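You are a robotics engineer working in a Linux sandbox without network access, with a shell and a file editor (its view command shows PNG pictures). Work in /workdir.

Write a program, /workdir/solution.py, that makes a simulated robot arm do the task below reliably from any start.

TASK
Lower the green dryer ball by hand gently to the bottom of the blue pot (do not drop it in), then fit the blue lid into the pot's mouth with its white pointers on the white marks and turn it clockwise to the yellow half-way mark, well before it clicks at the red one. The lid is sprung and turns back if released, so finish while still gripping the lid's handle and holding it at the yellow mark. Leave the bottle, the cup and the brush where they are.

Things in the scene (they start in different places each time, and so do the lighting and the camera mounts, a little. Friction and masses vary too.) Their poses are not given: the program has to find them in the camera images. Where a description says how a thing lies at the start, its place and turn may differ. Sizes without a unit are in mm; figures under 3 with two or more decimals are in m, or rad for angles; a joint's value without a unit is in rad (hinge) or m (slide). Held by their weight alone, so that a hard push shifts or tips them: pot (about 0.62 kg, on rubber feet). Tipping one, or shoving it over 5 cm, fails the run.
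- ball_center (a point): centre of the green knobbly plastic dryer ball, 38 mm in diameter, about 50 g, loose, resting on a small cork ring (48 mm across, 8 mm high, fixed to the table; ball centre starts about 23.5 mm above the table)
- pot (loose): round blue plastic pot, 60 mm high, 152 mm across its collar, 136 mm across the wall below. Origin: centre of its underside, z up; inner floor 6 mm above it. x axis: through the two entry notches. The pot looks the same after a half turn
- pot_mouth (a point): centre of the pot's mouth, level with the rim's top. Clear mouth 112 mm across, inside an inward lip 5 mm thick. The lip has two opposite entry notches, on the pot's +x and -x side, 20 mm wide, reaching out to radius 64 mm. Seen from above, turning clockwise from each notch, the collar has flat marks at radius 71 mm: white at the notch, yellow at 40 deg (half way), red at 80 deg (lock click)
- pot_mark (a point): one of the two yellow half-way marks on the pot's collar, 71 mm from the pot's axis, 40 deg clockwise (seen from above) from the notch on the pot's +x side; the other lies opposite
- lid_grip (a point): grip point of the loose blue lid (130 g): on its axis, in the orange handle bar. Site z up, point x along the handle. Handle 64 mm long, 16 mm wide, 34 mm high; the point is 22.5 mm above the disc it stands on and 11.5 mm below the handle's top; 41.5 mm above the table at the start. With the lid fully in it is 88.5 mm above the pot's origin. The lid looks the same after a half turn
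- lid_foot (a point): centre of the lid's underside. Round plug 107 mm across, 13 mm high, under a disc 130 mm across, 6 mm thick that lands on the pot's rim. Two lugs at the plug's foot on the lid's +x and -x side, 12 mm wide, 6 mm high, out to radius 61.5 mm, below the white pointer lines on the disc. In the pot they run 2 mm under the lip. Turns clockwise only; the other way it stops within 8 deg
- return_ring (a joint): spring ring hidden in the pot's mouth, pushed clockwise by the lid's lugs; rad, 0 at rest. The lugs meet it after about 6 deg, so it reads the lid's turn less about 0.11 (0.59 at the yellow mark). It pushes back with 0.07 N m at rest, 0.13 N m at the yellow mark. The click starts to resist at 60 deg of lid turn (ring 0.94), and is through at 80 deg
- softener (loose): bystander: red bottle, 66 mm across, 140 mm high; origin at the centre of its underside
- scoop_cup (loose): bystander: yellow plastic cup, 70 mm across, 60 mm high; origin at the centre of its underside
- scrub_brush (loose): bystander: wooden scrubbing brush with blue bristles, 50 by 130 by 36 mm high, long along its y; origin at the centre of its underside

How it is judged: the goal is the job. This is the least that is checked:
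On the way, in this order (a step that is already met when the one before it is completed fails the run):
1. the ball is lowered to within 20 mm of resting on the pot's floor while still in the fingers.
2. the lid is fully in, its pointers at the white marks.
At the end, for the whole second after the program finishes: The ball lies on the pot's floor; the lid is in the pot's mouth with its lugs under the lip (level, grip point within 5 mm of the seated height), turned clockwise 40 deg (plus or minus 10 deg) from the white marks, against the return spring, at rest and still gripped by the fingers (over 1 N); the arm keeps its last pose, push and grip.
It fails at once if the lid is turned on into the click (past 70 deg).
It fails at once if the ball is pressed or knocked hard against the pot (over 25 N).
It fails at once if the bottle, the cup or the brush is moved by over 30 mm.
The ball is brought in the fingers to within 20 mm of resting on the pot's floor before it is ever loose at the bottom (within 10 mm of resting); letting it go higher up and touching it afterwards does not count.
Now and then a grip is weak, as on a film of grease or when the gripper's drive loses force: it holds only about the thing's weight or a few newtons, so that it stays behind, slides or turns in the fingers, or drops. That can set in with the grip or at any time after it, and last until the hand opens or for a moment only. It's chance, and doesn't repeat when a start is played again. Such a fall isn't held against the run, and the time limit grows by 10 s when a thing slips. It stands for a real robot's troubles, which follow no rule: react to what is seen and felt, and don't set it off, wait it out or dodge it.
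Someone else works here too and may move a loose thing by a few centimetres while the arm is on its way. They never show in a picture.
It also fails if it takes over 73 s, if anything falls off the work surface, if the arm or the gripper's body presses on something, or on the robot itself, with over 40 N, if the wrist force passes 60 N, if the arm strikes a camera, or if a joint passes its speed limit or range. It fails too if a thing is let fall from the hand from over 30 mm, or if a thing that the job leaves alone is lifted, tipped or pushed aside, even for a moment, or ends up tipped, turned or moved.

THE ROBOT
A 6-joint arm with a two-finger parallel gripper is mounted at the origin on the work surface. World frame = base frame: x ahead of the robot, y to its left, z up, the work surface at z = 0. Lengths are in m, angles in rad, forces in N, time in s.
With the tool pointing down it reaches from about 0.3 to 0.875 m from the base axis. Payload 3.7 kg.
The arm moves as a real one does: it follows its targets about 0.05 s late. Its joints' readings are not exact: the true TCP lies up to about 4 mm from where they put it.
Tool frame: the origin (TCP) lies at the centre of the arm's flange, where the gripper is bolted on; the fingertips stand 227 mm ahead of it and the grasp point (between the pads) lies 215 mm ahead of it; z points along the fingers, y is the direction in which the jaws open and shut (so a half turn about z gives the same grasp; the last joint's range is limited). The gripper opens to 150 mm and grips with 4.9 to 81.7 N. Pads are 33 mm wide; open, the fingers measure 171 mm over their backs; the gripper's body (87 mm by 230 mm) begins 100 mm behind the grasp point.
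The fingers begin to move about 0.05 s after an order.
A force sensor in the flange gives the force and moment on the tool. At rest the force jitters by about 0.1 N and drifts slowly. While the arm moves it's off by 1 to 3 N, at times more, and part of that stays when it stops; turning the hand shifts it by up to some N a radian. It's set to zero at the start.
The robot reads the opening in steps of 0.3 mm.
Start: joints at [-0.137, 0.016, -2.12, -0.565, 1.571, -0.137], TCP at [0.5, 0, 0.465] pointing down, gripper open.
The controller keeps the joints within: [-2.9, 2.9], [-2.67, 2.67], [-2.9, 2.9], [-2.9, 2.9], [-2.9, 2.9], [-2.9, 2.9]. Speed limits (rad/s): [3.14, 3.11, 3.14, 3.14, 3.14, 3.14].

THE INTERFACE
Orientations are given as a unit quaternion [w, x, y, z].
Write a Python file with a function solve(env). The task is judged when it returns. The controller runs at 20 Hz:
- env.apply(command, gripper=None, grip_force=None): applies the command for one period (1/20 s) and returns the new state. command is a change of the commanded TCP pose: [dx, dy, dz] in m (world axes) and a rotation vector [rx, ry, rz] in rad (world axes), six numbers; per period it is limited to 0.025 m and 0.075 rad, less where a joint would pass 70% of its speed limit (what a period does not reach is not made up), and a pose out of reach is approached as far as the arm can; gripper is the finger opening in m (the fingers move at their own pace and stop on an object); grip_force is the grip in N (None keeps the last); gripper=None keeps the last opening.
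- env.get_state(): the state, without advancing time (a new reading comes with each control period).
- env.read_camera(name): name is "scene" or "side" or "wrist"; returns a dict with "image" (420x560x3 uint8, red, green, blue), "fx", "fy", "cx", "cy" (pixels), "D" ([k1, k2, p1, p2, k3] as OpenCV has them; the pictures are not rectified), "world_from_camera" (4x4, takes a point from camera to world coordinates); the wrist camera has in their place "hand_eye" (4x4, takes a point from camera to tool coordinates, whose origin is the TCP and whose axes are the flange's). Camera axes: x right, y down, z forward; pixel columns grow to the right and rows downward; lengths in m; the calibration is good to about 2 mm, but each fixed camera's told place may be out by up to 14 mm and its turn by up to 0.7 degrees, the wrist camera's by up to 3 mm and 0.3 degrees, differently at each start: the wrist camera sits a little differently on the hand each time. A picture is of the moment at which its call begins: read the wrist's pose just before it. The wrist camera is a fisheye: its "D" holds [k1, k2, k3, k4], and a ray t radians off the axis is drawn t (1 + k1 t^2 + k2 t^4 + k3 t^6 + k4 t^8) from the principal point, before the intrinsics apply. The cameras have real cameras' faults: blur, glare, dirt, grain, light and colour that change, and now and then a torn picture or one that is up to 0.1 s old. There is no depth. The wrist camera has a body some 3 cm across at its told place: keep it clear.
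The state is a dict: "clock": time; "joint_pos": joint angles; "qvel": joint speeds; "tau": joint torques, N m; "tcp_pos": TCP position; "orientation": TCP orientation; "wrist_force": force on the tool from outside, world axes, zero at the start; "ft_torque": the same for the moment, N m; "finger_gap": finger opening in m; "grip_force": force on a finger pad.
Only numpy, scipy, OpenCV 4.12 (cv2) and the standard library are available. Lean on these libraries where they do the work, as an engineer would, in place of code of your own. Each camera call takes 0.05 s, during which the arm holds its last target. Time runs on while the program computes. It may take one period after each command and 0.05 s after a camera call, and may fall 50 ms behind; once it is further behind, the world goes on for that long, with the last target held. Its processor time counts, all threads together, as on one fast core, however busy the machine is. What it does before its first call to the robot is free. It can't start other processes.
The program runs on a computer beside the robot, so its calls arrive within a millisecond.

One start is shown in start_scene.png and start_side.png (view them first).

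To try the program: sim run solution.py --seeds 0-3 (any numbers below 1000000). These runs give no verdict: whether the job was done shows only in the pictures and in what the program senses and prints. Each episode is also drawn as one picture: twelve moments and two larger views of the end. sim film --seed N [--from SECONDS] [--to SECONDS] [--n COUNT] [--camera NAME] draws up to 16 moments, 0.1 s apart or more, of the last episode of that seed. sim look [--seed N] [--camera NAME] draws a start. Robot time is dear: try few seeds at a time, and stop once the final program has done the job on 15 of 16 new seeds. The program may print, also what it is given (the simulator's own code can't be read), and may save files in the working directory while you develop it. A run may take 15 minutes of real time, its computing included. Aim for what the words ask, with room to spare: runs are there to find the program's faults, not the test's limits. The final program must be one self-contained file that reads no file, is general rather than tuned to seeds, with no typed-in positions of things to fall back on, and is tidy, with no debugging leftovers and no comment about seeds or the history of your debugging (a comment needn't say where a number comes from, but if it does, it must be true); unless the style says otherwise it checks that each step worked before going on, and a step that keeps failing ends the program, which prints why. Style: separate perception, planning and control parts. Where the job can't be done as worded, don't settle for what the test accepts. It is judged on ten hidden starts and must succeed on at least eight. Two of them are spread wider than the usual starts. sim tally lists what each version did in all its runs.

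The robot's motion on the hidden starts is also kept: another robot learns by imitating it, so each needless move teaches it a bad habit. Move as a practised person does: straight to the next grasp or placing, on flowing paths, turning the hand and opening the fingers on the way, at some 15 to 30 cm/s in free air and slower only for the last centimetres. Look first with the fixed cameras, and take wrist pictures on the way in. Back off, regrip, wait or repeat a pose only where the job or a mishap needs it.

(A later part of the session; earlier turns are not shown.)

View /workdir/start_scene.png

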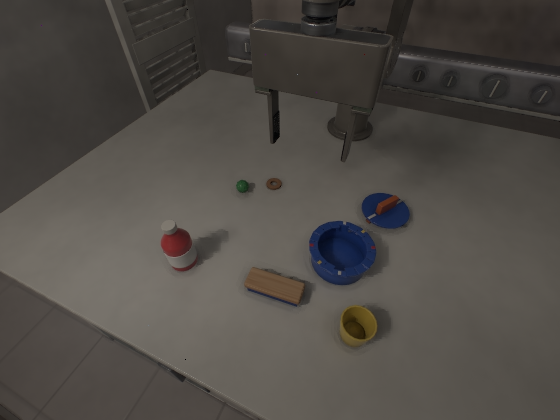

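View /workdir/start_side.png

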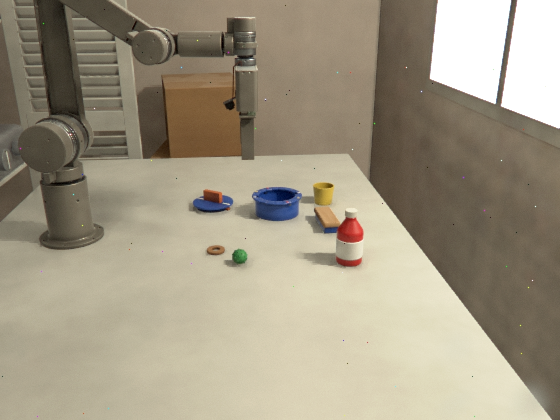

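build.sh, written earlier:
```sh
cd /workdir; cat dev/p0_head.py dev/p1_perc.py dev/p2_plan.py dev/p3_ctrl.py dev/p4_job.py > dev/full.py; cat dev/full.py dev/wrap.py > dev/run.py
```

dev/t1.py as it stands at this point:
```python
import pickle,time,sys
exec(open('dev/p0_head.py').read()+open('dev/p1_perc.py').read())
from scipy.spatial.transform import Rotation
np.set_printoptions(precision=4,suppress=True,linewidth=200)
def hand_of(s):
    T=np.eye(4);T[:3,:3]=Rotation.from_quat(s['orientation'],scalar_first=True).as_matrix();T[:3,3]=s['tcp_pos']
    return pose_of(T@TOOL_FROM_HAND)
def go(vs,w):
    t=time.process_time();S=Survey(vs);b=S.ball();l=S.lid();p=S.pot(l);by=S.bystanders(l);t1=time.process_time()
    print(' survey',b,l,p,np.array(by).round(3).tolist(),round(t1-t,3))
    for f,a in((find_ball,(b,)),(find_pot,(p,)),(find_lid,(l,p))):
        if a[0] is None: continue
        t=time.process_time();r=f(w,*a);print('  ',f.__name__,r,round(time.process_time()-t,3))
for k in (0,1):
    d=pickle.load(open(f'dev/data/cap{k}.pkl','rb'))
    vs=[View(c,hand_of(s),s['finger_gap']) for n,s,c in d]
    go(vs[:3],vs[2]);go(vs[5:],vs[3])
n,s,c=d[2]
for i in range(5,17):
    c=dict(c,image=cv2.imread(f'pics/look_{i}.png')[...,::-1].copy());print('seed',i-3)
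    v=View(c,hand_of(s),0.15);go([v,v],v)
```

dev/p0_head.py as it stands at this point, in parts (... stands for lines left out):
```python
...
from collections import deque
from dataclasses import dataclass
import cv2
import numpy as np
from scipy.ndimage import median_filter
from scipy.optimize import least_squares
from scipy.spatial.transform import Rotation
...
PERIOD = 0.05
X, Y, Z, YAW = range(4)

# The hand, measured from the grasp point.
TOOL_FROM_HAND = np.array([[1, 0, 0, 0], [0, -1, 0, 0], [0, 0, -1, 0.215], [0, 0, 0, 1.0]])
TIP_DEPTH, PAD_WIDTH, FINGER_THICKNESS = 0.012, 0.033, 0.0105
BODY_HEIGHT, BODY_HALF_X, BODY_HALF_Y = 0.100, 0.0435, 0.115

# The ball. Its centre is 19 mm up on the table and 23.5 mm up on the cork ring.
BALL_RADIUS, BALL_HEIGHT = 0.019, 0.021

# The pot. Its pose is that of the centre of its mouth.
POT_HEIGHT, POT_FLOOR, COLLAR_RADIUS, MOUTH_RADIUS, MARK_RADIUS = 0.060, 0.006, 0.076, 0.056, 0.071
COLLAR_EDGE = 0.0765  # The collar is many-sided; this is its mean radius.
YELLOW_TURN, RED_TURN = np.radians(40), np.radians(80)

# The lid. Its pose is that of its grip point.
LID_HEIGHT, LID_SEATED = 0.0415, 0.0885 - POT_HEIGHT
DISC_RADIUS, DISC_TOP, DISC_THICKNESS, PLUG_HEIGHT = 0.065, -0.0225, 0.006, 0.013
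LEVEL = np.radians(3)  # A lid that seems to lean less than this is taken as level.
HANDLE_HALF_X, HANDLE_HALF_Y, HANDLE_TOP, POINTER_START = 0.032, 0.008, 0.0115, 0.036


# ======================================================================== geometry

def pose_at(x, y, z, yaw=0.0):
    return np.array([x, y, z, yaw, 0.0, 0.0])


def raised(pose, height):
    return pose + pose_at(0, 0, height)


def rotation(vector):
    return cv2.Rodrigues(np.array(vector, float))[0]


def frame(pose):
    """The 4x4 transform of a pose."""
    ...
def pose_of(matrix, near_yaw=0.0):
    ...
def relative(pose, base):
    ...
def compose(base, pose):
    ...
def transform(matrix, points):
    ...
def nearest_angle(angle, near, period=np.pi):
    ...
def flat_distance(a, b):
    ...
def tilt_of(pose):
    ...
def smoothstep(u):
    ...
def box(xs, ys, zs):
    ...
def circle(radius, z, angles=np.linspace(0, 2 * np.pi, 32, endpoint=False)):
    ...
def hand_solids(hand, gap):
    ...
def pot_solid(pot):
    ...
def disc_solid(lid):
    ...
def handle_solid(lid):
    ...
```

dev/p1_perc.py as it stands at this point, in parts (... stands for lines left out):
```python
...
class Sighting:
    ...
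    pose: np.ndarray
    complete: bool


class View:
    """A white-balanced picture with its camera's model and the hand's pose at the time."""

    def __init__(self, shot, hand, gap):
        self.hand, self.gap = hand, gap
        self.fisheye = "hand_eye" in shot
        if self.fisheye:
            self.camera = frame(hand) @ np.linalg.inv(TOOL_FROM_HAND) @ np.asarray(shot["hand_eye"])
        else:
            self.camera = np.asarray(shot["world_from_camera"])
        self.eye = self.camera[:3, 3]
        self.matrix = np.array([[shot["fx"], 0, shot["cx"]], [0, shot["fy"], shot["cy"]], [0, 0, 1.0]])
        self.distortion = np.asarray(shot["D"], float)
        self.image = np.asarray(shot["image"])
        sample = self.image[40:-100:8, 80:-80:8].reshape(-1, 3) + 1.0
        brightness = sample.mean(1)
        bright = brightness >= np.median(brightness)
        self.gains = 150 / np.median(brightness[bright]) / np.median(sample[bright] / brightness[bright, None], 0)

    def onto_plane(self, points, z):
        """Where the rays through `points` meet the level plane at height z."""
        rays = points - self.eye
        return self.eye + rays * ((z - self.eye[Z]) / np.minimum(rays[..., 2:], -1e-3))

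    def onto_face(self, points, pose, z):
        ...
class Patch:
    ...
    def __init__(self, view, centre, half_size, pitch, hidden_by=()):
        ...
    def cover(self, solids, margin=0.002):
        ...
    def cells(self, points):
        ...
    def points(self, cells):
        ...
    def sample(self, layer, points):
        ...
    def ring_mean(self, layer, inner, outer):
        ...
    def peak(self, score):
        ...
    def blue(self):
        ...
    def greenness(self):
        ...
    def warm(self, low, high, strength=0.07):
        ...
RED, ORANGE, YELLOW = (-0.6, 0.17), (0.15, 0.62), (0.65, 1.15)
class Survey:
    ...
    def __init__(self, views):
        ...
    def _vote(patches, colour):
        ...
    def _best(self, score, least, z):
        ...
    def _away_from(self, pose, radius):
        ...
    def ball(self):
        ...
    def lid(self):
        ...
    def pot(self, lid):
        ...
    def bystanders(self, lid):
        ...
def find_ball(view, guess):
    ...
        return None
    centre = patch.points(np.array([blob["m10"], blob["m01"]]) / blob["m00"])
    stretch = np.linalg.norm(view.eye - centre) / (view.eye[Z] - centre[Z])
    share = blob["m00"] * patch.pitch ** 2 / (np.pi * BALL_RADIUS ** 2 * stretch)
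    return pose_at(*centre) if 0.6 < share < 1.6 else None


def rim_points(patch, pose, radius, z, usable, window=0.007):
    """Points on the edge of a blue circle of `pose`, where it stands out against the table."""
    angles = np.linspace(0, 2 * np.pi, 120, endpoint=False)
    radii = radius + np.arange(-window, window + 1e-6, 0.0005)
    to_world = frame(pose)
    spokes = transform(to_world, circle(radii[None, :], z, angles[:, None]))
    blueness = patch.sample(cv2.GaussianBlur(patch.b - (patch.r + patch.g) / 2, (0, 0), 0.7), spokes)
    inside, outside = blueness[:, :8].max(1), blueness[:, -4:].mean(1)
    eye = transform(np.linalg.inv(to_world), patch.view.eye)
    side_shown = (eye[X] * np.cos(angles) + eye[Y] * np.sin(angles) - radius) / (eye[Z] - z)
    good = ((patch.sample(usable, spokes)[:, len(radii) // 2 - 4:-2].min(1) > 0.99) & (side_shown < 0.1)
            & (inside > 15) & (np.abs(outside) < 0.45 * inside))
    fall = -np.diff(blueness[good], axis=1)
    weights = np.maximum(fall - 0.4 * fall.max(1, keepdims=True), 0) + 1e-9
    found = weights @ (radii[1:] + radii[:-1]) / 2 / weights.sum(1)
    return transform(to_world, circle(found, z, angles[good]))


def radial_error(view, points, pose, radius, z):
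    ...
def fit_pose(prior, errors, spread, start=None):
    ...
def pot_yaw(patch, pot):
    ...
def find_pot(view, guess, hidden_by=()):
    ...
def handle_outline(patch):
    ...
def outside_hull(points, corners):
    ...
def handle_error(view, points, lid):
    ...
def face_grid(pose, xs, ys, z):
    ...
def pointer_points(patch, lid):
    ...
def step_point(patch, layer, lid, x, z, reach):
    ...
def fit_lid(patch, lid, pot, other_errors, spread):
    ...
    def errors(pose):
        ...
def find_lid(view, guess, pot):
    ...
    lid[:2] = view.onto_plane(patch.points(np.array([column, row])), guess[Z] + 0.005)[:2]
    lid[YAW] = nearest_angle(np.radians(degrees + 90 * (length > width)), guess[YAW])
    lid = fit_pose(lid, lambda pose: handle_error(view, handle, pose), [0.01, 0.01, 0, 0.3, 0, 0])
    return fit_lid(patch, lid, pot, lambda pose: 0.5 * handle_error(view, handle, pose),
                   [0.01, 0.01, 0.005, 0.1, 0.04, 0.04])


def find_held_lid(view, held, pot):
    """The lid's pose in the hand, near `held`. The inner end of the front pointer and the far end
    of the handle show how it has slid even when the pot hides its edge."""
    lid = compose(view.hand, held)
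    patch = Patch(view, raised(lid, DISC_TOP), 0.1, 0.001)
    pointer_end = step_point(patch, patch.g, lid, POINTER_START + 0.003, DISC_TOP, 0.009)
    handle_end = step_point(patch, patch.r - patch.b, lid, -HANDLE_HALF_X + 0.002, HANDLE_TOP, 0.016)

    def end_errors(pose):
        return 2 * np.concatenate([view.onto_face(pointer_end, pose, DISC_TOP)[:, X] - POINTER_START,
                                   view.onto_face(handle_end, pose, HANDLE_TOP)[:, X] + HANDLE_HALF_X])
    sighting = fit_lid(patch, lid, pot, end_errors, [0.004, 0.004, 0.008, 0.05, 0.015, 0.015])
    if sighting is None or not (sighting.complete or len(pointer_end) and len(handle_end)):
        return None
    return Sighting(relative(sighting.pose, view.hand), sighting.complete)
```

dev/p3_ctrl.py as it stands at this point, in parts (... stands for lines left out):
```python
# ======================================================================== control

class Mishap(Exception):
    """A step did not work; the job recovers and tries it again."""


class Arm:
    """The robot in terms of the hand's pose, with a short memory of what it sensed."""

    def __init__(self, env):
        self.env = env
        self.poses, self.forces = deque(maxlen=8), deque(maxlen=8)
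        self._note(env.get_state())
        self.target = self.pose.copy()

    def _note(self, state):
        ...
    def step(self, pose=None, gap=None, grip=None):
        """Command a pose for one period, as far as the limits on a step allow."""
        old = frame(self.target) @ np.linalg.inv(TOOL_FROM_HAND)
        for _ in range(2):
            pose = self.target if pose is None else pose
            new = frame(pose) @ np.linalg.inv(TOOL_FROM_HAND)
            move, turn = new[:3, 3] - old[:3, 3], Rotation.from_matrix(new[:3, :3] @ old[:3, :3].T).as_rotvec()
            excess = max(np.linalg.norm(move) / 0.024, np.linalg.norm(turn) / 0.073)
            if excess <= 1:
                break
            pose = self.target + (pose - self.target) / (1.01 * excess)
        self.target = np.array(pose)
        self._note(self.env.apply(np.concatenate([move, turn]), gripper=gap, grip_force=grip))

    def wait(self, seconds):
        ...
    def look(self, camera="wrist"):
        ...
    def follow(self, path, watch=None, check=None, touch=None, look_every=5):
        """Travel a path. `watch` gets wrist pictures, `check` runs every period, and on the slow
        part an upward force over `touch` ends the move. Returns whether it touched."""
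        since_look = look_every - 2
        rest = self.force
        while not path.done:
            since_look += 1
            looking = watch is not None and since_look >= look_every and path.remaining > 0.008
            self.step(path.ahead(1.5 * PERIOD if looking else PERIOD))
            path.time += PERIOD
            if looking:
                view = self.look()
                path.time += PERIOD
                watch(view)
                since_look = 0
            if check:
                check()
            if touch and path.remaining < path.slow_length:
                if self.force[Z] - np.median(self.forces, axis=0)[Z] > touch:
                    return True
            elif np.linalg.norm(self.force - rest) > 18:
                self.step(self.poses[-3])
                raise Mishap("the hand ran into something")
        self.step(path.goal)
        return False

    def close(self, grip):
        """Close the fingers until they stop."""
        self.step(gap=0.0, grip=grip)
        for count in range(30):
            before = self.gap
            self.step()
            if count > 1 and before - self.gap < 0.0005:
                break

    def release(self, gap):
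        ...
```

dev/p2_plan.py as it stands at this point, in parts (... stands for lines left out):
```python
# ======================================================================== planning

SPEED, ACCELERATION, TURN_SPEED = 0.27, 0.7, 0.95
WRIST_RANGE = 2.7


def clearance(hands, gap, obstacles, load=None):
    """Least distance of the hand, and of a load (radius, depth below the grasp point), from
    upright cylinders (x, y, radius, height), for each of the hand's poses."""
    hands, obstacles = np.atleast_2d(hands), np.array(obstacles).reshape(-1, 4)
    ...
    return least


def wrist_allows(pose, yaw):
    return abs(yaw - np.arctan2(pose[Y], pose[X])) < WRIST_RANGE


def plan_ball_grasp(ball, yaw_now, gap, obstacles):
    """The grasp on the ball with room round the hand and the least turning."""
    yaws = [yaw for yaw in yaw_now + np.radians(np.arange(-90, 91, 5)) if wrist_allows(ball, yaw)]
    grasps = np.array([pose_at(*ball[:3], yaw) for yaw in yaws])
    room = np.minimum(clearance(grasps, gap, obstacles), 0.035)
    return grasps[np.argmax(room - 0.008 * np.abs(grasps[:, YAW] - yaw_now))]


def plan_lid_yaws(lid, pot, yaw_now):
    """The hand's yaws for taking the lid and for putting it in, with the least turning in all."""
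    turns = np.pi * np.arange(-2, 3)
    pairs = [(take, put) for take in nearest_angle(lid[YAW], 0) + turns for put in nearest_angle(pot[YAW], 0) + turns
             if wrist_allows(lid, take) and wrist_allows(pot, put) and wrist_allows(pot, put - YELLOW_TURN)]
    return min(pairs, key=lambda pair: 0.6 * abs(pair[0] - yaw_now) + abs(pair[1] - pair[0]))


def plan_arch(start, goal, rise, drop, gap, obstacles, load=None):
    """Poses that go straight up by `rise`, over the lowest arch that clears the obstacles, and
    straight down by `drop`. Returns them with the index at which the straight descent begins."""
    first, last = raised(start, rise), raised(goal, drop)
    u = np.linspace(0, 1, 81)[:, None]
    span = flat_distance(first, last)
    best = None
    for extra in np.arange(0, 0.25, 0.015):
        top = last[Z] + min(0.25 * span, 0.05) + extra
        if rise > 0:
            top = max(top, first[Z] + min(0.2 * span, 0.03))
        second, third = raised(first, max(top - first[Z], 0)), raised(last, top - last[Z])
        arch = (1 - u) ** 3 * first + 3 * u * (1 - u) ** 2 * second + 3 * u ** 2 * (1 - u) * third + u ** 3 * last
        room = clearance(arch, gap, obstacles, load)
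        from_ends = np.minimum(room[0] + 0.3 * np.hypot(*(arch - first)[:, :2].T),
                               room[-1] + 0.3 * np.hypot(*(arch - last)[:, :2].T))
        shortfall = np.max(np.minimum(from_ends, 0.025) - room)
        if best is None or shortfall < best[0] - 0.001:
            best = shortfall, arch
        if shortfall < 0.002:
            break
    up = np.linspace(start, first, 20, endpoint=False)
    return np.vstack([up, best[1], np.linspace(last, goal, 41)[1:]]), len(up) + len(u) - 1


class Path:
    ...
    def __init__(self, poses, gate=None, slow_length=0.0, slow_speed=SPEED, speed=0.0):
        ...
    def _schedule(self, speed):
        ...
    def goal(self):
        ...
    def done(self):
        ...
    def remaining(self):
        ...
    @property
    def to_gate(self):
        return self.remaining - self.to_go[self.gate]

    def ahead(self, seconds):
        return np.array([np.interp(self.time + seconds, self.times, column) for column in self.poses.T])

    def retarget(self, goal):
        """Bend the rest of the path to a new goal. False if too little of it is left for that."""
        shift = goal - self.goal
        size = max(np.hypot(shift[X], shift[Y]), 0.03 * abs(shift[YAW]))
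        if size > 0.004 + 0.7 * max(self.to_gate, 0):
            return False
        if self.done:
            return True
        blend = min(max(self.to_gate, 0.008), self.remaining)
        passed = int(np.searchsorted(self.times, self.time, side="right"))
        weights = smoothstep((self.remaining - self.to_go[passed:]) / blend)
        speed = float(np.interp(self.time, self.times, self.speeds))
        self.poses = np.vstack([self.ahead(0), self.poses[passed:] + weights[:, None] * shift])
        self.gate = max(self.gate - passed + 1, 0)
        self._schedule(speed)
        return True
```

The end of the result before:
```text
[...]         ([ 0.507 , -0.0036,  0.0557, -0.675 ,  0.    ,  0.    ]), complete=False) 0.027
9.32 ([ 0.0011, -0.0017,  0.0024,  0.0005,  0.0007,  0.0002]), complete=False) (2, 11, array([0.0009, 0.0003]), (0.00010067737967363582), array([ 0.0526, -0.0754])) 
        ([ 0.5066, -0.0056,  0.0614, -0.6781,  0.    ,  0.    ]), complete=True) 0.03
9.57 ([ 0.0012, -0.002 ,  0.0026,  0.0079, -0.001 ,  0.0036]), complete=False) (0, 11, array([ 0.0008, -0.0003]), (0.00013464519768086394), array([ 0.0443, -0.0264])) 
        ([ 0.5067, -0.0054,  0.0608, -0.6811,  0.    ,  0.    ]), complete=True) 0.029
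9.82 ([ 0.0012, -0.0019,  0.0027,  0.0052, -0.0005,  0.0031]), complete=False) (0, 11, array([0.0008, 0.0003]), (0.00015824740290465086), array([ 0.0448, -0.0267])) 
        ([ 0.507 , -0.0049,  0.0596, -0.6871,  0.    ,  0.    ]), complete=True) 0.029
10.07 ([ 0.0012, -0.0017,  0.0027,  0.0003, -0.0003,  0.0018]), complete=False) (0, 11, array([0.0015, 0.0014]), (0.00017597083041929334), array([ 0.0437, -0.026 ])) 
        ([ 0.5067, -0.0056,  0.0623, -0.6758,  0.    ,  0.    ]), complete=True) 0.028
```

```bash
cd /workdir; sed -i 's/0.032, 0.008, 0.0115, 0.036/0.032, 0.008, 0.0115, 0.037/' dev/p0_head.py
python3 - <<'E'
p=open('dev/p0_head.py').read()
p=p.replace("BALL_RADIUS, BALL_HEIGHT = 0.019, 0.021","BALL_RADIUS, BALL_HEIGHT, RING_LIFT = 0.019, 0.021, 0.0045")
p=p.replace('''def rotation(''','''def backed(pose, distance):
    """The pose moved along its own z axis."""
    return compose(pose, pose_at(0, 0, distance))


def rotation(''')
open('dev/p0_head.py','w').write(p)
p=open('dev/p1_perc.py').read()
p=p.replace('''def rim_points(''','''def on_cork_ring(view, ball):
    """Whether cork shows round the ball's foot."""
    patch = Patch(view, pose_at(ball[X], ball[Y], 0.008), 0.03, 0.001)
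    ring = transform(frame(pose_at(ball[X], ball[Y], 0.008)), circle(0.021, 0))[None]
    return patch.sample(patch.warm(*ORANGE, 0.05), ring).mean() > 0.3


def rim_points(''')
p=p.replace('''    def onto_plane(''','''    def slant(self, pose):
        """Angle from the vertical under which a place is seen."""
        return np.arctan2(flat_distance(self.eye, pose), self.eye[Z] - pose[Z])

    def onto_plane(''',1)
p+='''class Track:
    """Where a thing is believed to be. A jump counts only once a second picture confirms it,
    because a picture may be torn or old."""

    def __init__(self, pose):
        self.pose, self.seen_at, self.doubt = pose, -np.inf, None

    @staticmethod
    def _agree(a, b):
        return flat_distance(a, b) < 0.008 and abs(nearest_angle(a[YAW] - b[YAW], 0)) < 0.1

    def update(self, pose, clock):
        first = self.seen_at == -np.inf
        if first or self._agree(pose, self.pose) or (self.doubt is not None and self._agree(pose, self.doubt)):
            self.pose, self.seen_at, self.doubt = pose, clock, None
        else:
            self.doubt = pose


class Scene:
    """What is known of the things on the table, kept up to date from pictures."""

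    def __init__(self, views):
        survey = Survey(views)
        ball, lid = survey.ball(), survey.lid()
        pot = None if lid is None else survey.pot(lid)
        missing = [name for name, pose in (("ball", ball), ("lid", lid), ("pot", pot)) if pose is None]
        if missing:
            raise Mishap("no camera shows the " + " or the ".join(missing))
        self.ball, self.lid, self.pot = Track(ball), Track(lid), Track(pot)
        self.bystanders = survey.bystanders(lid)
        self.ball_on_ring = False
        self.marks_seen_at = -np.inf
        self.held, self.held_is_sure = np.zeros(6), False

    def obstacles(self, *names):
        """The bystanders and the named things as upright cylinders (x, y, radius, height)."""
        lid = self.lid.pose
        things = {"pot": [(*self.pot.pose[:2], COLLAR_RADIUS, POT_HEIGHT)],
                  "lid": [(*lid[:2], DISC_RADIUS, lid[Z] + DISC_TOP + DISC_RADIUS * tilt_of(lid)),
                          (*lid[:2], HANDLE_HALF_X, lid[Z] + HANDLE_TOP)]}
        return self.bystanders + [cylinder for name in names for cylinder in things[name]]

    def in_pot(self, pose):
        return flat_distance(pose, self.pot.pose) < MOUTH_RADIUS

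    def see_ball(self, view):
        ball = find_ball(view, self.ball.pose)
        log('%.2f ball' % view.clock, ball)
        if ball is not None:
            self.ball.update(ball, view.clock)
            self.ball_on_ring = on_cork_ring(view, ball)

    def see_pot(self, view, hidden_by=()):
        if view.slant(self.pot.pose) > (0.6 if len(hidden_by) else 0.9):
            return
        sighting = find_pot(view, self.pot.pose, hidden_by)
        log('%.2f pot' % view.clock, sighting)
        if sighting is not None:
            height = self.pot.pose[Z] if len(hidden_by) or not view.steady else sighting.pose[Z]
            self.pot.update(pose_at(*sighting.pose[:2], height, sighting.pose[YAW]), view.clock)
            if sighting.complete and self.pot.doubt is None:
                self.marks_seen_at = view.clock

    def see_lid(self, view):
        if view.slant(self.lid.pose) > 0.9:
            return
        sighting = find_lid(view, self.lid.pose, self.pot.pose)
        log('%.2f lid' % view.clock, sighting)
        if sighting is not None:
            lid = sighting.pose
            on_table = abs(lid[Z] - LID_HEIGHT) < 0.022 and self.lid.pose[Z] == LID_HEIGHT
            self.lid.update(pose_at(*lid[:2], LID_HEIGHT, lid[YAW]) if on_table else lid, view.clock)

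    def see_held_lid(self, view):
        """Update the lid's pose in the hand. Without its edge in view only a clear change counts."""
        sighting = find_held_lid(view, self.held, self.pot.pose)
        log('%.2f held' % view.clock, sighting)
        if sighting is None:
            return
        held = sighting.pose if tilt_of(sighting.pose) > LEVEL else pose_at(*sighting.pose[:4])
        change = np.linalg.norm(held[:3] - self.held[:3])
        if sighting.complete and self.held_is_sure and change < 0.0015:
            self.held = (self.held + held) / 2
        elif sighting.complete or change > 0.004:
            self.held = held
            self.held_is_sure |= sighting.complete


'''
p=p.replace('''    def __init__(self, shot, hand, gap):
        self.hand, self.gap = hand, gap''','''    def __init__(self, shot, hand, gap, clock=0.0, steady=True):
        self.hand, self.gap, self.clock, self.steady = hand, gap, clock, steady''')
open('dev/p1_perc.py','w').write(p)

p=open('dev/p0_head.py').read()
p=p.replace('''

# ======================================================================== geometry''','''

class Mishap(Exception):
    """A step did not work; the job recovers and tries it again."""


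# ======================================================================== geometry''')
open('dev/p0_head.py','w').write(p)

p=open('dev/p2_plan.py').read()
p=p.replace("WRIST_RANGE = 2.7","WRIST_RANGE = 2.55")
i=p.index('def plan_ball_grasp('); j=p.index('def plan_lid_yaws(')
p=p[:i]+'''def roomy_pose(point, yaw_wanted, gap, obstacles, offsets=(0.0,)):
    """The upright pose at `point` that leaves room round the hand and is turned least from
    `yaw_wanted`. If it helps, the point may lie off the pads' middle by one of `offsets`."""
    yaws = [yaw for yaw in yaw_wanted + np.radians(np.arange(-120, 121, 5)) if wrist_allows(point, yaw)]
    yaws, offsets = (grid.ravel() for grid in np.meshgrid(yaws, offsets))
    poses = np.array([pose_at(point[X] + offset * np.cos(yaw), point[Y] + offset * np.sin(yaw), point[Z], yaw)
                      for yaw, offset in zip(yaws, offsets)])
    room = clearance(poses, gap, obstacles)
    merit = np.minimum(room, 0.03) + 3 * np.minimum(room, 0.006) - 0.008 * np.abs(yaws - yaw_wanted) - 1.5 * np.abs(offsets)
    return poses[np.argmax(merit)]


def plan_grasp_in_pot(ball, pot, yaw_now):
    """A grasp through the pot's mouth. For a ball near the wall the jaws lie along the wall and the
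    fingers lean in under the lip."""
    outward = ball[:2] - pot[:2]
    radius = np.linalg.norm(outward)
    if radius < 0.012:
        return pose_at(*ball[:3], yaw_now)
    outward /= radius
    reach = min(radius, 0.029)
    lean = np.clip((reach - 0.018) / 0.04, 0, None)
    yaws = nearest_angle(np.arctan2(outward[Y], outward[X]), yaw_now) + np.pi * np.array([0, -1, 1])
    yaw = next(yaw for yaw in yaws if wrist_allows(ball, yaw))
    return np.array([*(pot[:2] + reach * outward), ball[Z], yaw, lean * outward[Y], -lean * outward[X]])


def sidestep(thing, radius, pot):
    """The sideways shift that takes a thing out from under the pot's collar before it is lifted."""
    distance = flat_distance(thing, pot)
    overlap = COLLAR_RADIUS + radius + 0.004 - distance
    if overlap <= 0 or distance < COLLAR_RADIUS or thing[Z] > POT_HEIGHT - 0.01:
        return np.zeros(6)
    return pose_at(*((thing - pot)[:2] / distance * overlap), 0)


'''+p[j:]
p=p.replace('''def plan_arch(start, goal, rise, drop, gap, obstacles, load=None):
    """Poses that go straight up by `rise`, over the lowest arch that clears the obstacles, and
    straight down by `drop`. Returns them with the index at which the straight descent begins."""
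    first, last = raised(start, rise), raised(goal, drop)
''','''def plan_arch(start, first, goal, drop, gap, obstacles, load=None):
    """Poses that go straight from `start` to `first`, over the lowest arch that clears the obstacles,
    and straight in to `goal` over `drop`. Returns them with the index at which that last part begins."""
    last = backed(goal, drop)
''').replace("if rise > 0:","if first[Z] > start[Z]:")
p=p.replace('''    def retarget(self, goal):
        """Bend the rest of the path to a new goal. False if too little of it is left for that."""''','''    def retarget(self, goal, slack):
        """Bend the rest of the path to a new goal. False if too little of it is left for that:
        past the gate the goal may shift by no more than `slack`."""''').replace("if size > 0.004 + 0.7","if size > slack + 0.7")
p=p.replace("size = max(np.hypot(shift[X], shift[Y]), 0.03 * abs(shift[YAW]))","size = max(np.linalg.norm(shift[:3]), 0.04 * np.linalg.norm(shift[3:]))")
open('dev/p2_plan.py','w').write(p)
E
cat > dev/p3_ctrl.py <<'E'
# ======================================================================== control

ARRIVED, TOUCHED, DIVERTED = "arrived", "touched", "diverted"
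TOUCH_FORCE, COLLISION_FORCE = 4.0, 16.0


class Arm:
    """The robot in terms of the hand's pose, with a short memory of what it sensed."""

    def __init__(self, env):
        self.env = env
        self.poses, self.forces = deque(maxlen=3), deque(maxlen=8)
        self._note(env.get_state())
        self.target = self.pose.copy()
        self.opening = self.gap
        self.squeeze = None

    def _note(self, state):
        tool = np.eye(4)
        tool[:3, :3] = Rotation.from_quat(state["orientation"], scalar_first=True).as_matrix()
        tool[:3, 3] = state["tcp_pos"]
        self.pose = pose_of(tool @ TOOL_FROM_HAND, self.poses[-1][YAW] if self.poses else 0.0)
        self.clock, self.gap, self.grip = state["clock"], state["finger_gap"], state["grip_force"]
        self.force, self.twist = np.array(state["wrist_force"]), state["ft_torque"][Z]
        self.poses.append(self.pose)
        self.forces.append(self.force)

    def step(self, pose=None):
        """Command a pose for one period, as far as the limits on a step allow."""
        old = frame(self.target) @ np.linalg.inv(TOOL_FROM_HAND)
        pose = self.target if pose is None else np.array(pose)
        while True:
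            new = frame(pose) @ np.linalg.inv(TOOL_FROM_HAND)
            move, turn = new[:3, 3] - old[:3, 3], Rotation.from_matrix(new[:3, :3] @ old[:3, :3].T).as_rotvec()
            excess = max(np.linalg.norm(move) / 0.024, np.linalg.norm(turn) / 0.073)
            if excess <= 1:
                break
            pose = self.target + (pose - self.target) / (1.01 * excess)
        self.target = pose
        self._note(self.env.apply(np.concatenate([move, turn]), gripper=self.opening, grip_force=self.squeeze))

    def wait(self, seconds):
        for _ in range(round(seconds / PERIOD)):
            self.step()

    def look(self, camera="wrist"):
        state = self.env.get_state()
        if state["clock"] > self.clock:
            self._note(state)
        steady = np.linalg.norm(self.poses[0][:3] - self.pose[:3]) < 0.002
        view = View(self.env.read_camera(camera), self.pose, self.gap, self.clock, steady)
        self._note(self.env.get_state())
        return view

    def follow(self, path, watch=None, check=None, feel=False):
        """Travel a path and say how that ended.

        `watch` is given wrist pictures, more often towards the end, and returns False to break off.
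        `check` is called every period and may raise a Mishap. With `feel`, the slow last part is
        taken without pictures and ends when the load touches down.
        """
        since_look = 4
        while not path.done:
            feeling = feel and path.remaining < path.slow_length
            since_look += 1
            looking = (watch is not None and not feeling and path.remaining > 0.006
                       and since_look >= np.interp(path.remaining, [0.08, 0.25], [3, 7]))
            # The arm holds its target during a picture, so half of that period's travel is sent ahead.
            self.step(path.ahead(1.5 * PERIOD if looking else PERIOD))
            path.time += PERIOD
            push = self.force - np.median(self.forces, axis=0)
            if feeling and push[Z] > TOUCH_FORCE:
                self._ease_off()
                return TOUCHED
            if np.linalg.norm(push) > COLLISION_FORCE:
                self.step(self.poses[0])
                raise Mishap("the hand ran into something")
            try:
                if looking:
                    since_look = 0
                    path.time += PERIOD
                    if not watch(self.look()):
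                        self._brake(path)
                        return DIVERTED
                if check:
                    check()
            except Mishap:
                self._brake(path)
                raise
        return ARRIVED

    def _brake(self, path):
        for share in (0.6, 0.3, 0.1):
            path.time += share * PERIOD
            self.step(path.ahead(0))

    def _ease_off(self):
        """Take the target back up to where the hand was stopped."""
        self.step(raised(self.target, self.pose[Z] - self.target[Z]))

    def close(self, squeeze):
        """Close the fingers until they stop."""
        self.opening, self.squeeze = 0.0, squeeze
        for count in range(30):
            before = self.gap
            self.step()
            if self.grip > 0.8 * squeeze or (count > 2 and before - self.gap < 0.0005):
                break

    def release(self, opening):
        """Open the fingers, and return once they are well on their way."""
        wanted = min(self.gap + 0.008, opening - 0.002)
        self.opening = opening
        for _ in range(20):
            if self.gap > wanted:
                break
            self.step()


E
cat > dev/p4_job.py <<'E'
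# ======================================================================== the job

def log(*a):
    print(*[str(x).replace('Sighting(pose=array(','').replace('complete=','') for x in a])


TRIES, TIME_ALLOWED = 6, 70.0
BALL_OPENING, BALL_SQUEEZE, BALL_GAPS = 0.068, 7.0, (0.028, 0.046)
LID_OPENING, LID_SQUEEZE, LID_GAPS = 0.056, 40.0, (0.012, 0.019)
IN_POT_OPENING = 0.052
BALL_LOAD = (BALL_RADIUS, BALL_HEIGHT + 0.002)
HOVER = PLUG_HEIGHT + 0.005


class Job:
    def __init__(self, env):
        self.arm = Arm(env)
        self.scene = None
        self.lid_in = False

    def run(self):
        self.attempt("find the things", self.survey, lambda: self.arm.wait(0.2))
        self.attempt("lower the ball into the pot", self.put_ball_in, self.recover_ball)
        self.attempt("fit and turn the lid", self.fit_lid, self.recover_lid)

    def attempt(self, name, step, recover):
        for count in range(TRIES):
            try:
                if count:
                    recover()
                return step()
            except Mishap as mishap:
                print(f"{self.arm.clock:.1f} s: {mishap}")
                if count == TRIES - 1 or self.arm.clock > TIME_ALLOWED:
                    raise Mishap(f"could not {name}: {mishap}") from None

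    # ---------------------------------------------------------------- shared moves

    def all_views(self):
        return [self.arm.look(name) for name in ("scene", "side", "wrist")]

    def survey(self):
        views = self.all_views()
        self.scene = Scene(views)
        self.scene.see_pot(views[-1])
        self.scene.see_lid(views[-1])

    def travel(self, goal, first, drop, obstacles, watch=None, load=None, check=None,
               slow=(0.012, 0.08), slack=0.006, feel=False):
        """Go by way of `first` and an arch to `goal()`, which may change with each picture."""
        arm = self.arm
        for _ in range(TRIES):
            path = Path(*plan_arch(arm.target, first, goal(), drop, max(arm.opening, 0.04), obstacles, load), *slow)

            def steer(view):
                watch(view)
                return path.retarget(goal(), slack)
            outcome = arm.follow(path, watch and steer, check, feel)
            if outcome != DIVERTED:
                return outcome
            log('%.2f DIVERTED' % arm.clock)
            first = backed(arm.target, max(goal()[Z] + drop - arm.target[Z], 0))
        raise Mishap("the goal keeps shifting")

    def move(self, goal, speed=SPEED, check=None, feel=False):
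        path = Path(np.linspace(self.arm.target, goal, 41), None, np.inf, speed)
        return self.arm.follow(path, None, check, feel)

    def way_out(self):
        """The first pose on the empty hand's way: clear of the pot if it is inside, else where it is."""
        hand = self.arm.target
        return backed(hand, max(POT_HEIGHT + TIP_DEPTH + 0.01 - hand[Z], 0) * self.scene.in_pot(hand))

    def rise_and_survey(self):
        """Lift the hand out of the cameras' way and look over the whole table."""
        self.move(self.way_out())
        self.move(pose_at(*self.arm.target[:2], max(self.arm.target[Z], 0.19), self.arm.target[YAW]))
        return Survey(self.all_views())

    def require_recent(self, track, name):
        if self.arm.clock - track.seen_at > 0.9 or track.doubt is not None:
            raise Mishap(f"the {name} is not where it was last seen")

    # ---------------------------------------------------------------- the ball

    def put_ball_in(self):
        self.take_ball()
        self.lower_ball()

    def take_ball(self):
        arm, scene = self.arm, self.scene
        yaw = arm.target[YAW]
        inside = scene.in_pot(scene.ball.pose)
        arm.opening = IN_POT_OPENING if inside else BALL_OPENING
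        obstacles = scene.obstacles("lid", "pot")

        def grasp():
            nonlocal yaw
            point = raised(scene.ball.pose, 0.0015)
            pose = (plan_grasp_in_pot(point, scene.pot.pose, yaw) if inside
                    else roomy_pose(point, yaw, BALL_OPENING, obstacles, (0, -0.005, 0.005, -0.01, 0.01)))
            yaw = pose[YAW]
            return pose

        def watch(view):
            scene.see_ball(view)
            if scene.lid.seen_at < 0:
                scene.see_lid(view)
        beside_pot = flat_distance(scene.ball.pose, scene.pot.pose) < 0.13
        self.travel(grasp, self.way_out(), 0.06 if beside_pot else 0.04, obstacles, watch)
        self.require_recent(scene.ball, "ball")
        arm.close(BALL_SQUEEZE)
        log('%.2f ball gap' % arm.clock, arm.gap, arm.grip, arm.pose, scene.ball_on_ring)
        if not BALL_GAPS[0] < arm.gap < BALL_GAPS[1]:
            raise Mishap("the fingers missed the ball")

    def lower_ball(self):
        arm, scene = self.arm, self.scene
        inside = scene.in_pot(scene.ball.pose)
        resting = arm.pose[Z] + (0 if inside else POT_FLOOR - RING_LIFT * scene.ball_on_ring)
        yaw = plan_lid_yaws(scene.lid.pose, scene.pot.pose, arm.target[YAW])[0]
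        yaw = roomy_pose(pose_at(*scene.pot.pose[:2], resting), yaw, IN_POT_OPENING, scene.bystanders)[YAW]

        def spot():
            return pose_at(*scene.pot.pose[:2], resting - 0.0015, yaw)

        def watch(view):
            scene.see_pot(view)
            if scene.lid.seen_at < 0:
                scene.see_lid(view)

        def check():
            if arm.gap < BALL_GAPS[0] and not (scene.in_pot(arm.pose) and arm.pose[Z] < resting + 0.01 and not inside):
                raise Mishap("the ball slipped out of the fingers")
        if inside:
            outcome = self.travel(spot, backed(arm.target, 0.03), 0.03, scene.bystanders, None, BALL_LOAD, check, (0.01, 0.03), feel=True)
        else:
            first = raised(arm.target, 0.012) + sidestep(scene.ball.pose, BALL_RADIUS, scene.pot.pose)
            outcome = self.travel(spot, first, 0.066, scene.obstacles("lid", "pot"), watch, BALL_LOAD, check,
                                  (0.01, 0.03), 0.012, feel=True)
        log('%.2f ball down' % arm.clock, outcome, arm.pose, resting, arm.force)
        if arm.pose[Z] > resting + 0.015:
            raise Mishap("the ball was stopped above the pot's floor")
        arm.wait(0.1)
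        arm.release(IN_POT_OPENING + 0.004)
        scene.ball = Track(pose_at(*arm.pose[:2], POT_FLOOR + BALL_RADIUS))
        for _ in range(3):
            view = arm.look()
            scene.see_pot(view)
            scene.see_ball(view)
            if scene.ball.seen_at > 0 and scene.in_pot(scene.ball.pose):
                return
        raise Mishap("the ball does not show in the pot")

    def recover_ball(self):
        """Find the ball again, at rest. If it is still in the fingers, first put it back."""
        arm, scene = self.arm, self.scene
        if arm.opening == 0 and BALL_GAPS[0] < arm.gap < BALL_GAPS[1]:
            self.travel(lambda: pose_at(*scene.ball.pose[:3], arm.target[YAW]), raised(arm.target, 0.015), 0.04,
                        scene.obstacles("lid", "pot"), load=BALL_LOAD, slow=(0.012, 0.03), feel=True)
        arm.release(IN_POT_OPENING if scene.in_pot(arm.pose) else BALL_OPENING)
        guess, before = arm.pose, None
        for _ in range(25):
            arm.wait(0.15)
            view = arm.look()
            scene.see_pot(view)
            height = POT_FLOOR + BALL_RADIUS if scene.in_pot(guess) else BALL_HEIGHT
            ball = find_ball(view, pose_at(*guess[:2], height))
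            log('%.2f search' % arm.clock, ball)
            if ball is None:
                ball = self.rise_and_survey().ball()
                log('%.2f survey' % arm.clock, ball)
                if ball is None:
                    raise Mishap("no camera shows the ball")
            if before is not None and flat_distance(ball, before) < 0.002:
                scene.ball = Track(ball)
                return
            guess = before = ball
        raise Mishap("the ball does not come to rest")

    # ---------------------------------------------------------------- the lid

    def fit_lid(self):
        self.take_lid()
        if not self.lid_is_seated():
            self.insert_lid()
        self.turn_lid()

    def seat(self):
        """The pose of the lid when fully in at the white marks, as near as may be to its present turn."""
        yaw = plan_lid_yaws(self.arm.target, self.scene.pot.pose, self.arm.target[YAW], True)[1]
        return pose_at(*self.scene.pot.pose[:2], self.scene.pot.pose[Z] + LID_SEATED, yaw)

    def hand_for(self, lid):
        return compose(lid, relative(np.zeros(6), self.scene.held))

    def held_lid(self):
        return compose(self.arm.pose, self.scene.held)

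    def lid_is_seated(self):
        lid, seat = self.held_lid(), self.seat()
        return flat_distance(lid, seat) < 0.006 and lid[Z] < seat[Z] + 0.005 and tilt_of(lid) < LEVEL

    def check_lid_grip(self):
        if not LID_GAPS[0] < self.arm.gap < LID_GAPS[1]:
            raise Mishap("the lid slipped out of the fingers" if self.arm.gap <= LID_GAPS[0]
                         else "the lid turned in the fingers")

    def look_at_lid_and_pot(self, view):
        self.scene.see_held_lid(view)
        self.scene.see_pot(view, [disc_solid(compose(view.hand, self.scene.held))])

    def take_lid(self):
        arm, scene = self.arm, self.scene
        arm.opening = LID_OPENING

        def grasp():
            lid = scene.lid.pose
            pose = np.array([*lid[:3], plan_lid_yaws(lid, scene.pot.pose, arm.target[YAW])[0], *lid[4:]])
            return backed(pose, 0.008 * (clearance(pose, LID_OPENING, scene.bystanders)[0] < 0.015))
        if np.abs(relative(grasp(), arm.target) * [1, 1, 0.2, 0.04, 0.04, 0.04]).max() < 0.008:
            self.move(grasp(), 0.1)
        else:
            self.travel(grasp, self.way_out(), 0.035, scene.obstacles("lid", "pot"), scene.see_lid)
        self.require_recent(scene.lid, "lid")
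        arm.close(LID_SQUEEZE)
        log('%.2f lid gap' % arm.clock, arm.gap, arm.grip, arm.pose)
        if not LID_GAPS[0] < arm.gap < LID_GAPS[1]:
            raise Mishap("the fingers missed the lid's handle")
        in_hand = relative(np.array([*scene.lid.pose[:3], arm.target[YAW], *scene.lid.pose[4:]]), arm.target)
        scene.held, scene.held_is_sure = pose_at(in_hand[X], 0, in_hand[Z]), False
        scene.see_held_lid(arm.look())

    def insert_lid(self):
        arm, scene = self.arm, self.scene
        taken = scene.held.copy()
        slid = 0

        def hover():
            return self.hand_for(raised(self.seat(), HOVER))

        def watch(view):
            nonlocal slid
            self.look_at_lid_and_pot(view)
            slipping = np.linalg.norm((scene.held - taken)[:3]) > 0.005 or arm.grip < 0.3 * LID_SQUEEZE
            slid = slid + 1 if slipping else 0
            if slid > 1 and flat_distance(arm.pose, scene.lid.pose) < flat_distance(arm.pose, scene.pot.pose):
                raise Mishap("the lid is sliding in the fingers")
        first = raised(arm.target, 0.012) + sidestep(scene.lid.pose, DISC_RADIUS, scene.pot.pose)
        self.travel(hover, first, 0.012, scene.obstacles("pot"), watch, (DISC_RADIUS, LID_HEIGHT - scene.held[Z]),
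                    self.check_lid_grip, (0.012, 0.05), 0.008)
        for nudge in ((0, 0), (0, 0), (0.002, 0), (-0.002, 0), (0, 0.002), (0, -0.002)):
            self.line_up(hover)
            aim = compose(self.seat(), pose_at(*nudge, -0.004))
            self.free_twist = arm.twist
            outcome = self.move(self.hand_for(aim), 0.024, self.check_lid_grip, feel=True)
            scene.see_held_lid(arm.look())
            log('%.2f lid down' % arm.clock, outcome, self.held_lid(), self.seat(), arm.force)
            if self.lid_is_seated():
                if np.linalg.norm((scene.held - taken)[:3]) > 0.006:
                    raise Mishap("the lid has slid in the fingers")
                return
            print(f"{arm.clock:.1f} s: the lid caught on the pot's rim")
            self.move(raised(arm.target, hover()[Z] - arm.target[Z]), 0.08, self.check_lid_grip)
        raise Mishap("the lid does not go in")

    def line_up(self, hover):
        """Hold the lid just above the mouth until a picture shows it lined up."""
        arm, scene = self.arm, self.scene
        for count in range(8):
            view = arm.look()
            self.look_at_lid_and_pot(view)
            self.check_lid_grip()
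            if scene.held_is_sure and view.clock - scene.marks_seen_at < 0.3 and scene.pot.doubt is None:
                error = hover() - arm.target
                if np.hypot(error[X], error[Y]) < 0.0012 and abs(error[YAW]) < 0.02:
                    return
                self.move(hover(), 0.1, self.check_lid_grip)
            elif count % 3 == 2 or not scene.held_is_sure:
                self.peek(hover)
        raise Mishap("the lid cannot be lined up with the pot")

    def peek(self, hover):
        """Draw the lid back until the wrist camera sees both the pot and the lid's edge, then return."""
        arm, scene = self.arm, self.scene
        log('%.2f PEEK' % arm.clock)
        load = (DISC_RADIUS, LID_HEIGHT - scene.held[Z])
        spots = [compose(pose_at(*hover()[:4]), pose_at(-0.07, side, 0.03)) for side in (-0.07, 0.07)]
        spot = spots[int(np.argmax(clearance(spots, 0.04, scene.bystanders, load)))]
        self.move(spot, check=self.check_lid_grip)
        for _ in range(2):
            arm.wait(0.1)
            self.look_at_lid_and_pot(arm.look())
        self.travel(hover, arm.target, 0.012, scene.obstacles("pot"), self.look_at_lid_and_pot, load,
                    self.check_lid_grip, (0.012, 0.05), 0.008)

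    def turn_by(self, angle, check=None):
        """Turn the held lid clockwise about its own axis, which lies midway between the jaws."""
        axis = compose(self.arm.target, pose_at(self.scene.held[X], 0, 0))
        hand = relative(self.arm.target, pose_at(*axis[:4]))
        poses = [compose(pose_at(*axis[:3], axis[YAW] - part), hand) for part in np.linspace(0, angle, 41)]
        self.arm.follow(Path(poses, None, np.inf, 0.2), None, check)

    def lid_turn(self):
        return nearest_angle(self.scene.pot.pose[YAW] - self.held_lid()[YAW], YELLOW_TURN)

    def turn_lid(self):
        arm, scene = self.arm, self.scene
        slack_twist = getattr(self, 'free_twist', arm.twist)
        for _ in range(3):
            self.turn_by(YELLOW_TURN - self.lid_turn(), self.check_lid_grip)
            arm.wait(0.15)
            self.look_at_lid_and_pot(arm.look())
            if scene.pot.doubt is not None:
                self.look_at_lid_and_pot(arm.look())
            log('%.2f turned' % arm.clock, np.degrees(self.lid_turn()), arm.twist - slack_twist, arm.force, arm.grip, self.held_lid(), self.seat())
            if abs(self.lid_turn() - YELLOW_TURN) < np.radians(3):
                break
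        else:
            raise Mishap("the lid does not stay at the yellow mark")
        self.check_lid_grip()
        if arm.grip < 0.5 * LID_SQUEEZE:
            raise Mishap("the grip on the lid is weak")
        if not self.lid_is_seated():
            raise Mishap("the lid is not down in the pot's mouth")

    def recover_lid(self):
        """Let go of the lid where it can rest, and find it again."""
        arm, scene = self.arm, self.scene
        guess = scene.lid.pose
        if arm.opening == 0:
            holding = arm.gap > LID_GAPS[0]
            guess = self.held_lid()
            if holding and self.lid_is_seated():
                self.turn_by(min(0.08 - self.lid_turn(), 0))
                guess = self.held_lid()
            elif holding and flat_distance(guess, scene.lid.pose) + abs(guess[Z] - scene.lid.pose[Z]) > 0.006:
                guess = pose_at(*scene.lid.pose[:3], arm.target[YAW])
                self.travel(lambda: self.hand_for(raised(guess, -0.004)), raised(arm.target, 0.002), 0.012, scene.obstacles("pot"),
                            load=(DISC_RADIUS, LID_HEIGHT - scene.held[Z]), slow=(0.012, 0.03), feel=True)
        arm.release(LID_OPENING)
        for count in range(4):
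            arm.wait(0.2)
            view = arm.look()
            sighting = search_lid(view, guess, scene.pot.pose)
            log('%.2f search' % arm.clock, sighting)
            if sighting is not None:
                scene.lid = Track(sighting.pose)
                scene.lid.update(sighting.pose, view.clock)
                return
            if count:
                rough = self.rise_and_survey().lid()
                guess = guess if rough is None else rough
        raise Mishap("no camera shows how the lid lies")


def solve(env):
    try:
        Job(env).run()
        print("Done: the ball is in the pot and the lid is held at the yellow mark.")
    except Mishap as mishap:
        print(f"Stopped: {mishap}.")
E
python3 - <<'E'
p=open('/workdir/dev/p2_plan.py').read()
p=p.replace("def plan_lid_yaws(lid, pot, yaw_now):","def plan_lid_yaws(lid, pot, yaw_now, held=False):")
p=p.replace("for take in nearest_angle(lid[YAW], 0) + turns for put","for take in ([yaw_now] if held else nearest_angle(lid[YAW], 0) + turns) for put").replace("if wrist_allows(lid, take) and","if (held or wrist_allows(lid, take)) and")
open('/workdir/dev/p2_plan.py','w').write(p)
p=open('/workdir/dev/p1_perc.py').read()
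p=p.replace('''def find_held_lid(''','''def search_lid(view, place, pot):
    for z in (LID_HEIGHT, pot[Z] + LID_SEATED + 0.005):
        s = find_lid(view, pose_at(*place[:2], z, place[YAW]), pot)
        if s is not None: return s


def find_held_lid(''')
open('/workdir/dev/p1_perc.py','w').write(p)
E
sh dev/build.sh; sim run dev/run.py --seeds 1-2
```

```text
seed 1: ran (14.26 s, 0.16 s of it while the program computed)
  peaks (forces smoothed over 0.04 s; joint_speed as a share of its limit): {'wrist_N': 16.16, 'joint_speed': 0.48}
  printed:
    0.10 pot [0.5151, 0.1347, 0.0623, 0.6305, 0.    , 0.    ]), True)
    0.10 lid [ 0.5621, -0.3398,  0.0375,  0.0631,  0.    ,  0.    ]), True)
    0.38 ball None
    0.78 ball None
    1.12 ball None
    1.38 ball [0.3949 0.2127 0.021  0.     0.     0.    ]
    1.57 ball [0.3954 0.2121 0.021  0.     0.     0.    ]
    1.77 ball [0.3966 0.2117 0.021  0.     0.     0.    ]
    2.33 ball gap 0.037515 7.000057697296143 [ 0.397   0.2117  0.0236 -0.2616 -0.0005 -0.002 ] False
    2.48 pot [0.5159, 0.1355, 0.0619, 0.6287, 0.    , 0.    ]), True)
    2.88 pot [0.5163, 0.1353, 0.0621, 0.6289, 0.    , 0.    ]), True)
    3.17 pot [0.5159, 0.1351, 0.0618, 0.6264, 0.    , 0.    ]), True)
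    3.42 pot [0.5201, 0.1326, 0.0508, 0.6362, 0.    , 0.    ]), True)
    3.62 pot [0.5153, 0.135 , 0.0623, 0.6305, 0.    , 0.    ]), True)
    3.83 pot [0.5151, 0.1351, 0.0621, 0.6305, 0.    , 0.    ]), True)
    4.28 ball down touched [ 0.5168  0.1349  0.03    0.0629 -0.     -0.0048] 0.029555245861712064 [ 0.2384 -0.4189  5.4615]
    4.53 pot [0.5153, 0.135 , 0.062 , 0.6293, 0.    , 0.    ]), True)
    4.53 ball [0.5129 0.1358 0.025  0.     0.     0.    ]
    5.92 lid [ 0.5617, -0.3383,  0.0393,  0.0526,  0.    ,  0.    ]), True)
    6.28 lid [ 0.5621, -0.3359,  0.041 ,  0.0471,  0.    ,  0.    ]), True)
    6.58 lid [ 0.5615, -0.336 ,  0.0398,  0.0556,  0.    ,  0.    ]), True)
    6.78 lid [ 0.5614, -0.3357,  0.0406,  0.072 ,  0.    ,  0.    ]), True)
    6.97 lid [ 0.5616, -0.3354,  0.042 ,  0.0728,  0.    ,  0.    ]), True)
    7.62 lid gap 0.01586 39.95848596096039 [ 0.5621 -0.3351  0.042   0.0731  0.0002 -0.0015]
    7.62 held [-0.0004,  0.0003, -0.0003,  0.0093, -0.    ,  0.0015]), True)
    7.83 held [-0.0005,  0.0004, -0.0003,  0.0086, -0.0021, -0.0009]), True)
    8.22 held [-0.0006,  0.0003, -0.0009,  0.0091,  0.0043,  0.0063]), True)
    8.62 held [-0.0007,  0.0003, -0.0009,  0.0081,  0.0027,  0.0043]), True)
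    9.03 held [-0.0007,  0.0004, -0.0007,  0.0078,  0.0009,  0.0019]), True)
    9.32 held [-0.0006,  0.0005, -0.0005,  0.0058,  0.0011,  0.002 ]), True)
    9.32 pot [0.5155, 0.1337, 0.062 , 0.6352, 0.    , 0.    ]), True)
    9.57 held [-0.0006,  0.0004, -0.0005,  0.0066,  0.0028,  0.0047]), True)
    9.57 pot [0.5154, 0.1341, 0.0616, 0.6388, 0.    , 0.    ]), True)
    9.78 held [-0.0006,  0.0004, -0.0005,  0.0061,  0.0032,  0.0058]), False)
    9.78 pot [0.5154, 0.1341, 0.0609, 0.6356, 0.    , 0.    ]), True)
    9.97 held [-0.0004,  0.0005, -0.0001,  0.0058,  0.002 ,  0.0042]), False)
    9.97 pot [0.5153, 0.1342, 0.0607, 0.6296, 0.    , 0.    ]), True)
    10.28 held [-0.0006,  0.0007, -0.0004,  0.004 , -0.0002,  0.0001]), False)
    10.28 pot [0.5153, 0.1342, 0.0618, 0.628 , 0.    , 0.    ]), True)
    11.32 held [-0.0006,  0.0007, -0.0003,  0.0021,  0.0018,  0.0044]), False)
    11.38 lid down touched [ 0.5161  0.1344  0.0886  0.6281  0.0009 -0.0027] [0.5153 0.1342 0.0905 0.628  0.     0.    ] [ 2.725   2.7201 -1.0645]
    12.82 held [-0.0004,  0.0022,  0.0001, -0.0177, -0.0001,  0.0008]), False)
    12.82 pot [0.5157, 0.1346, 0.0622, 0.6059, 0.    , 0.    ]), True)
    12.88 turned 38.69521809313998 0.09170395173041163 [-0.1599  1.6199 -1.3933] 39.96318519115448 [ 0.5156  0.1346  0.0888 -0.0695 -0.0002 -0.0007] [0.5157 0.1346 0.0905 0.6059 0.     0.    ]
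    Done: the ball is in the pot and the lid is held at the yellow mark.
    LOG 6ac5d clock 12.875
seed 2: stopped at 10.76 s: the force at the wrist passed 60 N (10.76 s, 0.08 s of it while the program computed)
  peaks (forces smoothed over 0.04 s; joint_speed as a share of its limit): {'wrist_N': 72.08, 'joint_speed': 0.45}; upsets: ['pot was moved 19 mm at 3.2 s']
  printed:
    0.10 pot [ 0.5986, -0.0375,  0.0616, -0.5737,  0.    ,  0.    ]), True)
    0.10 lid [ 0.4799, -0.1654,  0.0402, -0.9208,  0.    ,  0.    ]), True)
    0.38 ball [0.5512 0.2521 0.021  0.     0.     0.    ]
    0.78 ball [0.5511 0.2523 0.021  0.     0.     0.    ]
    1.13 ball [0.5502 0.2524 0.021  0.     0.     0.    ]
    1.38 ball [0.5494 0.2532 0.021  0.     0.     0.    ]
    1.58 ball [0.5495 0.2519 0.021  0.     0.     0.    ]
    1.78 ball [0.5502 0.2517 0.021  0.     0.     0.    ]
    2.33 ball gap 0.037515 6.999912187457085 [ 0.5506  0.2516  0.0232  0.0001 -0.0003 -0.0016] False
    2.88 pot [ 0.5967, -0.0369,  0.0603, -0.5777,  0.    ,  0.    ]), True)
    3.28 pot [ 0.6132, -0.0458,  0.0604, -0.5801,  0.    ,  0.    ]), True)
    3.58 pot [ 0.6137, -0.0441,  0.0605, -0.5782,  0.    ,  0.    ]), True)
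    3.83 pot [ 0.614 , -0.0428,  0.0612, -0.5756,  0.    ,  0.    ]), True)
    4.03 pot [ 0.6139, -0.0424,  0.0614, -0.5734,  0.    ,  0.    ]), True)
    4.23 pot [ 0.6139, -0.0423,  0.0616, -0.5754,  0.    ,  0.    ]), True)
    4.78 ball down touched [ 0.6149 -0.0429  0.0293 -0.9206 -0.0025 -0.003 ] 0.029207968835744523 [-2.435  -2.1984  5.0821]
    5.03 pot [ 0.614 , -0.0423,  0.0614, -0.5761,  0.    ,  0.    ]), True)
    5.03 ball [ 0.6084 -0.0384  0.025   0.      0.      0.    ]
    5.23 lid [ 0.4772, -0.1613,  0.0394, -0.9285,  0.    ,  0.    ]), True)
    5.63 lid [ 0.4786, -0.1612,  0.0395, -0.9355,  0.    ,  0.    ]), True)
    5.93 lid [ 0.4794, -0.1613,  0.0398, -0.93  ,  0.    ,  0.    ]), True)
    6.13 lid [ 0.4798, -0.1613,  0.0399, -0.9214,  0.    ,  0.    ]), True)
    6.33 lid [ 0.4799, -0.1613,  0.0403, -0.9169,  0.    ,  0.    ]), True)
    6.53 lid [ 0.4799, -0.1612,  0.0404, -0.9141,  0.    ,  0.    ]), True)
    7.03 lid gap 0.01586 39.974212646484375 [ 0.4805 -0.1615  0.0425 -0.9142 -0.0016 -0.0015]
    7.03 held [-0.0006, -0.0022, -0.0021,  0.004 , -0.0002,  0.0022]), True)
    7.23 held [-0.0007, -0.0023, -0.0023,  0.0035,  0.0021, -0.0024]), True)
    7.63 held [-0.0028, -0.0024, -0.008 , -0.0001,  0.0013, -0.0001]), True)
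    7.98 held [-0.0022, -0.0009, -0.0095, -0.0094, -0.0318,  0.0745]), True)
    7.98 pot [ 0.6147, -0.0436,  0.0598, -0.5655,  0.    ,  0.    ]), True)
    8.23 held [-0.0031, -0.0016, -0.0085, -0.0082, -0.0148,  0.0334]), True)
    8.23 pot [ 0.6138, -0.0443,  0.0609, -0.5619,  0.    ,  0.    ]), True)
    8.43 held [-0.0022, -0.0015, -0.0087, -0.004 , -0.0222,  0.0524]), False)
    8.43 pot [ 0.6141, -0.0438,  0.0587, -0.573 ,  0.    ,  0.    ]), True)
    8.63 held [-0.0026, -0.0013, -0.01  , -0.0098, -0.0164,  0.0404]), False)
    8.63 pot [ 0.614 , -0.0438,  0.0601, -0.5731,  0.    ,  0.    ]), True)
    8.88 held [-0.0026, -0.0014, -0.0101, -0.0087, -0.0164,  0.0407]), False)
    8.88 pot [ 0.6139, -0.0437,  0.0609, -0.5744,  0.    ,  0.    ]), True)
    9.78 held [-0.0024, -0.0016, -0.0097, -0.0047, -0.0165,  0.0423]), False)
    9.83 lid down touched [ 0.6151 -0.0442  0.092  -0.5742 -0.0022 -0.0037] [ 0.6139 -0.0437  0.0899 -0.5744  0.      0.    ] [-0.3113 -1.0701  1.1615]
    9.8 s: the lid has slid in the fingers
    10.28 search [ 0.6058, -0.0371,  0.068 , -0.5642,  0.    ,  0.    ]), False)
    10.33 lid [ 0.6065, -0.0377,  0.0692, -0.5641,  0.    ,  0.    ]), False)
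    10.53 lid [ 0.6069, -0.0384,  0.0698, -0.5618,  0.    ,  0.    ]), False)
seed 1 drawn, picture: /workdir/pics/film_5_1.png
seed 2 drawn, picture: /workdir/pics/film_5_2.png
2 run
```

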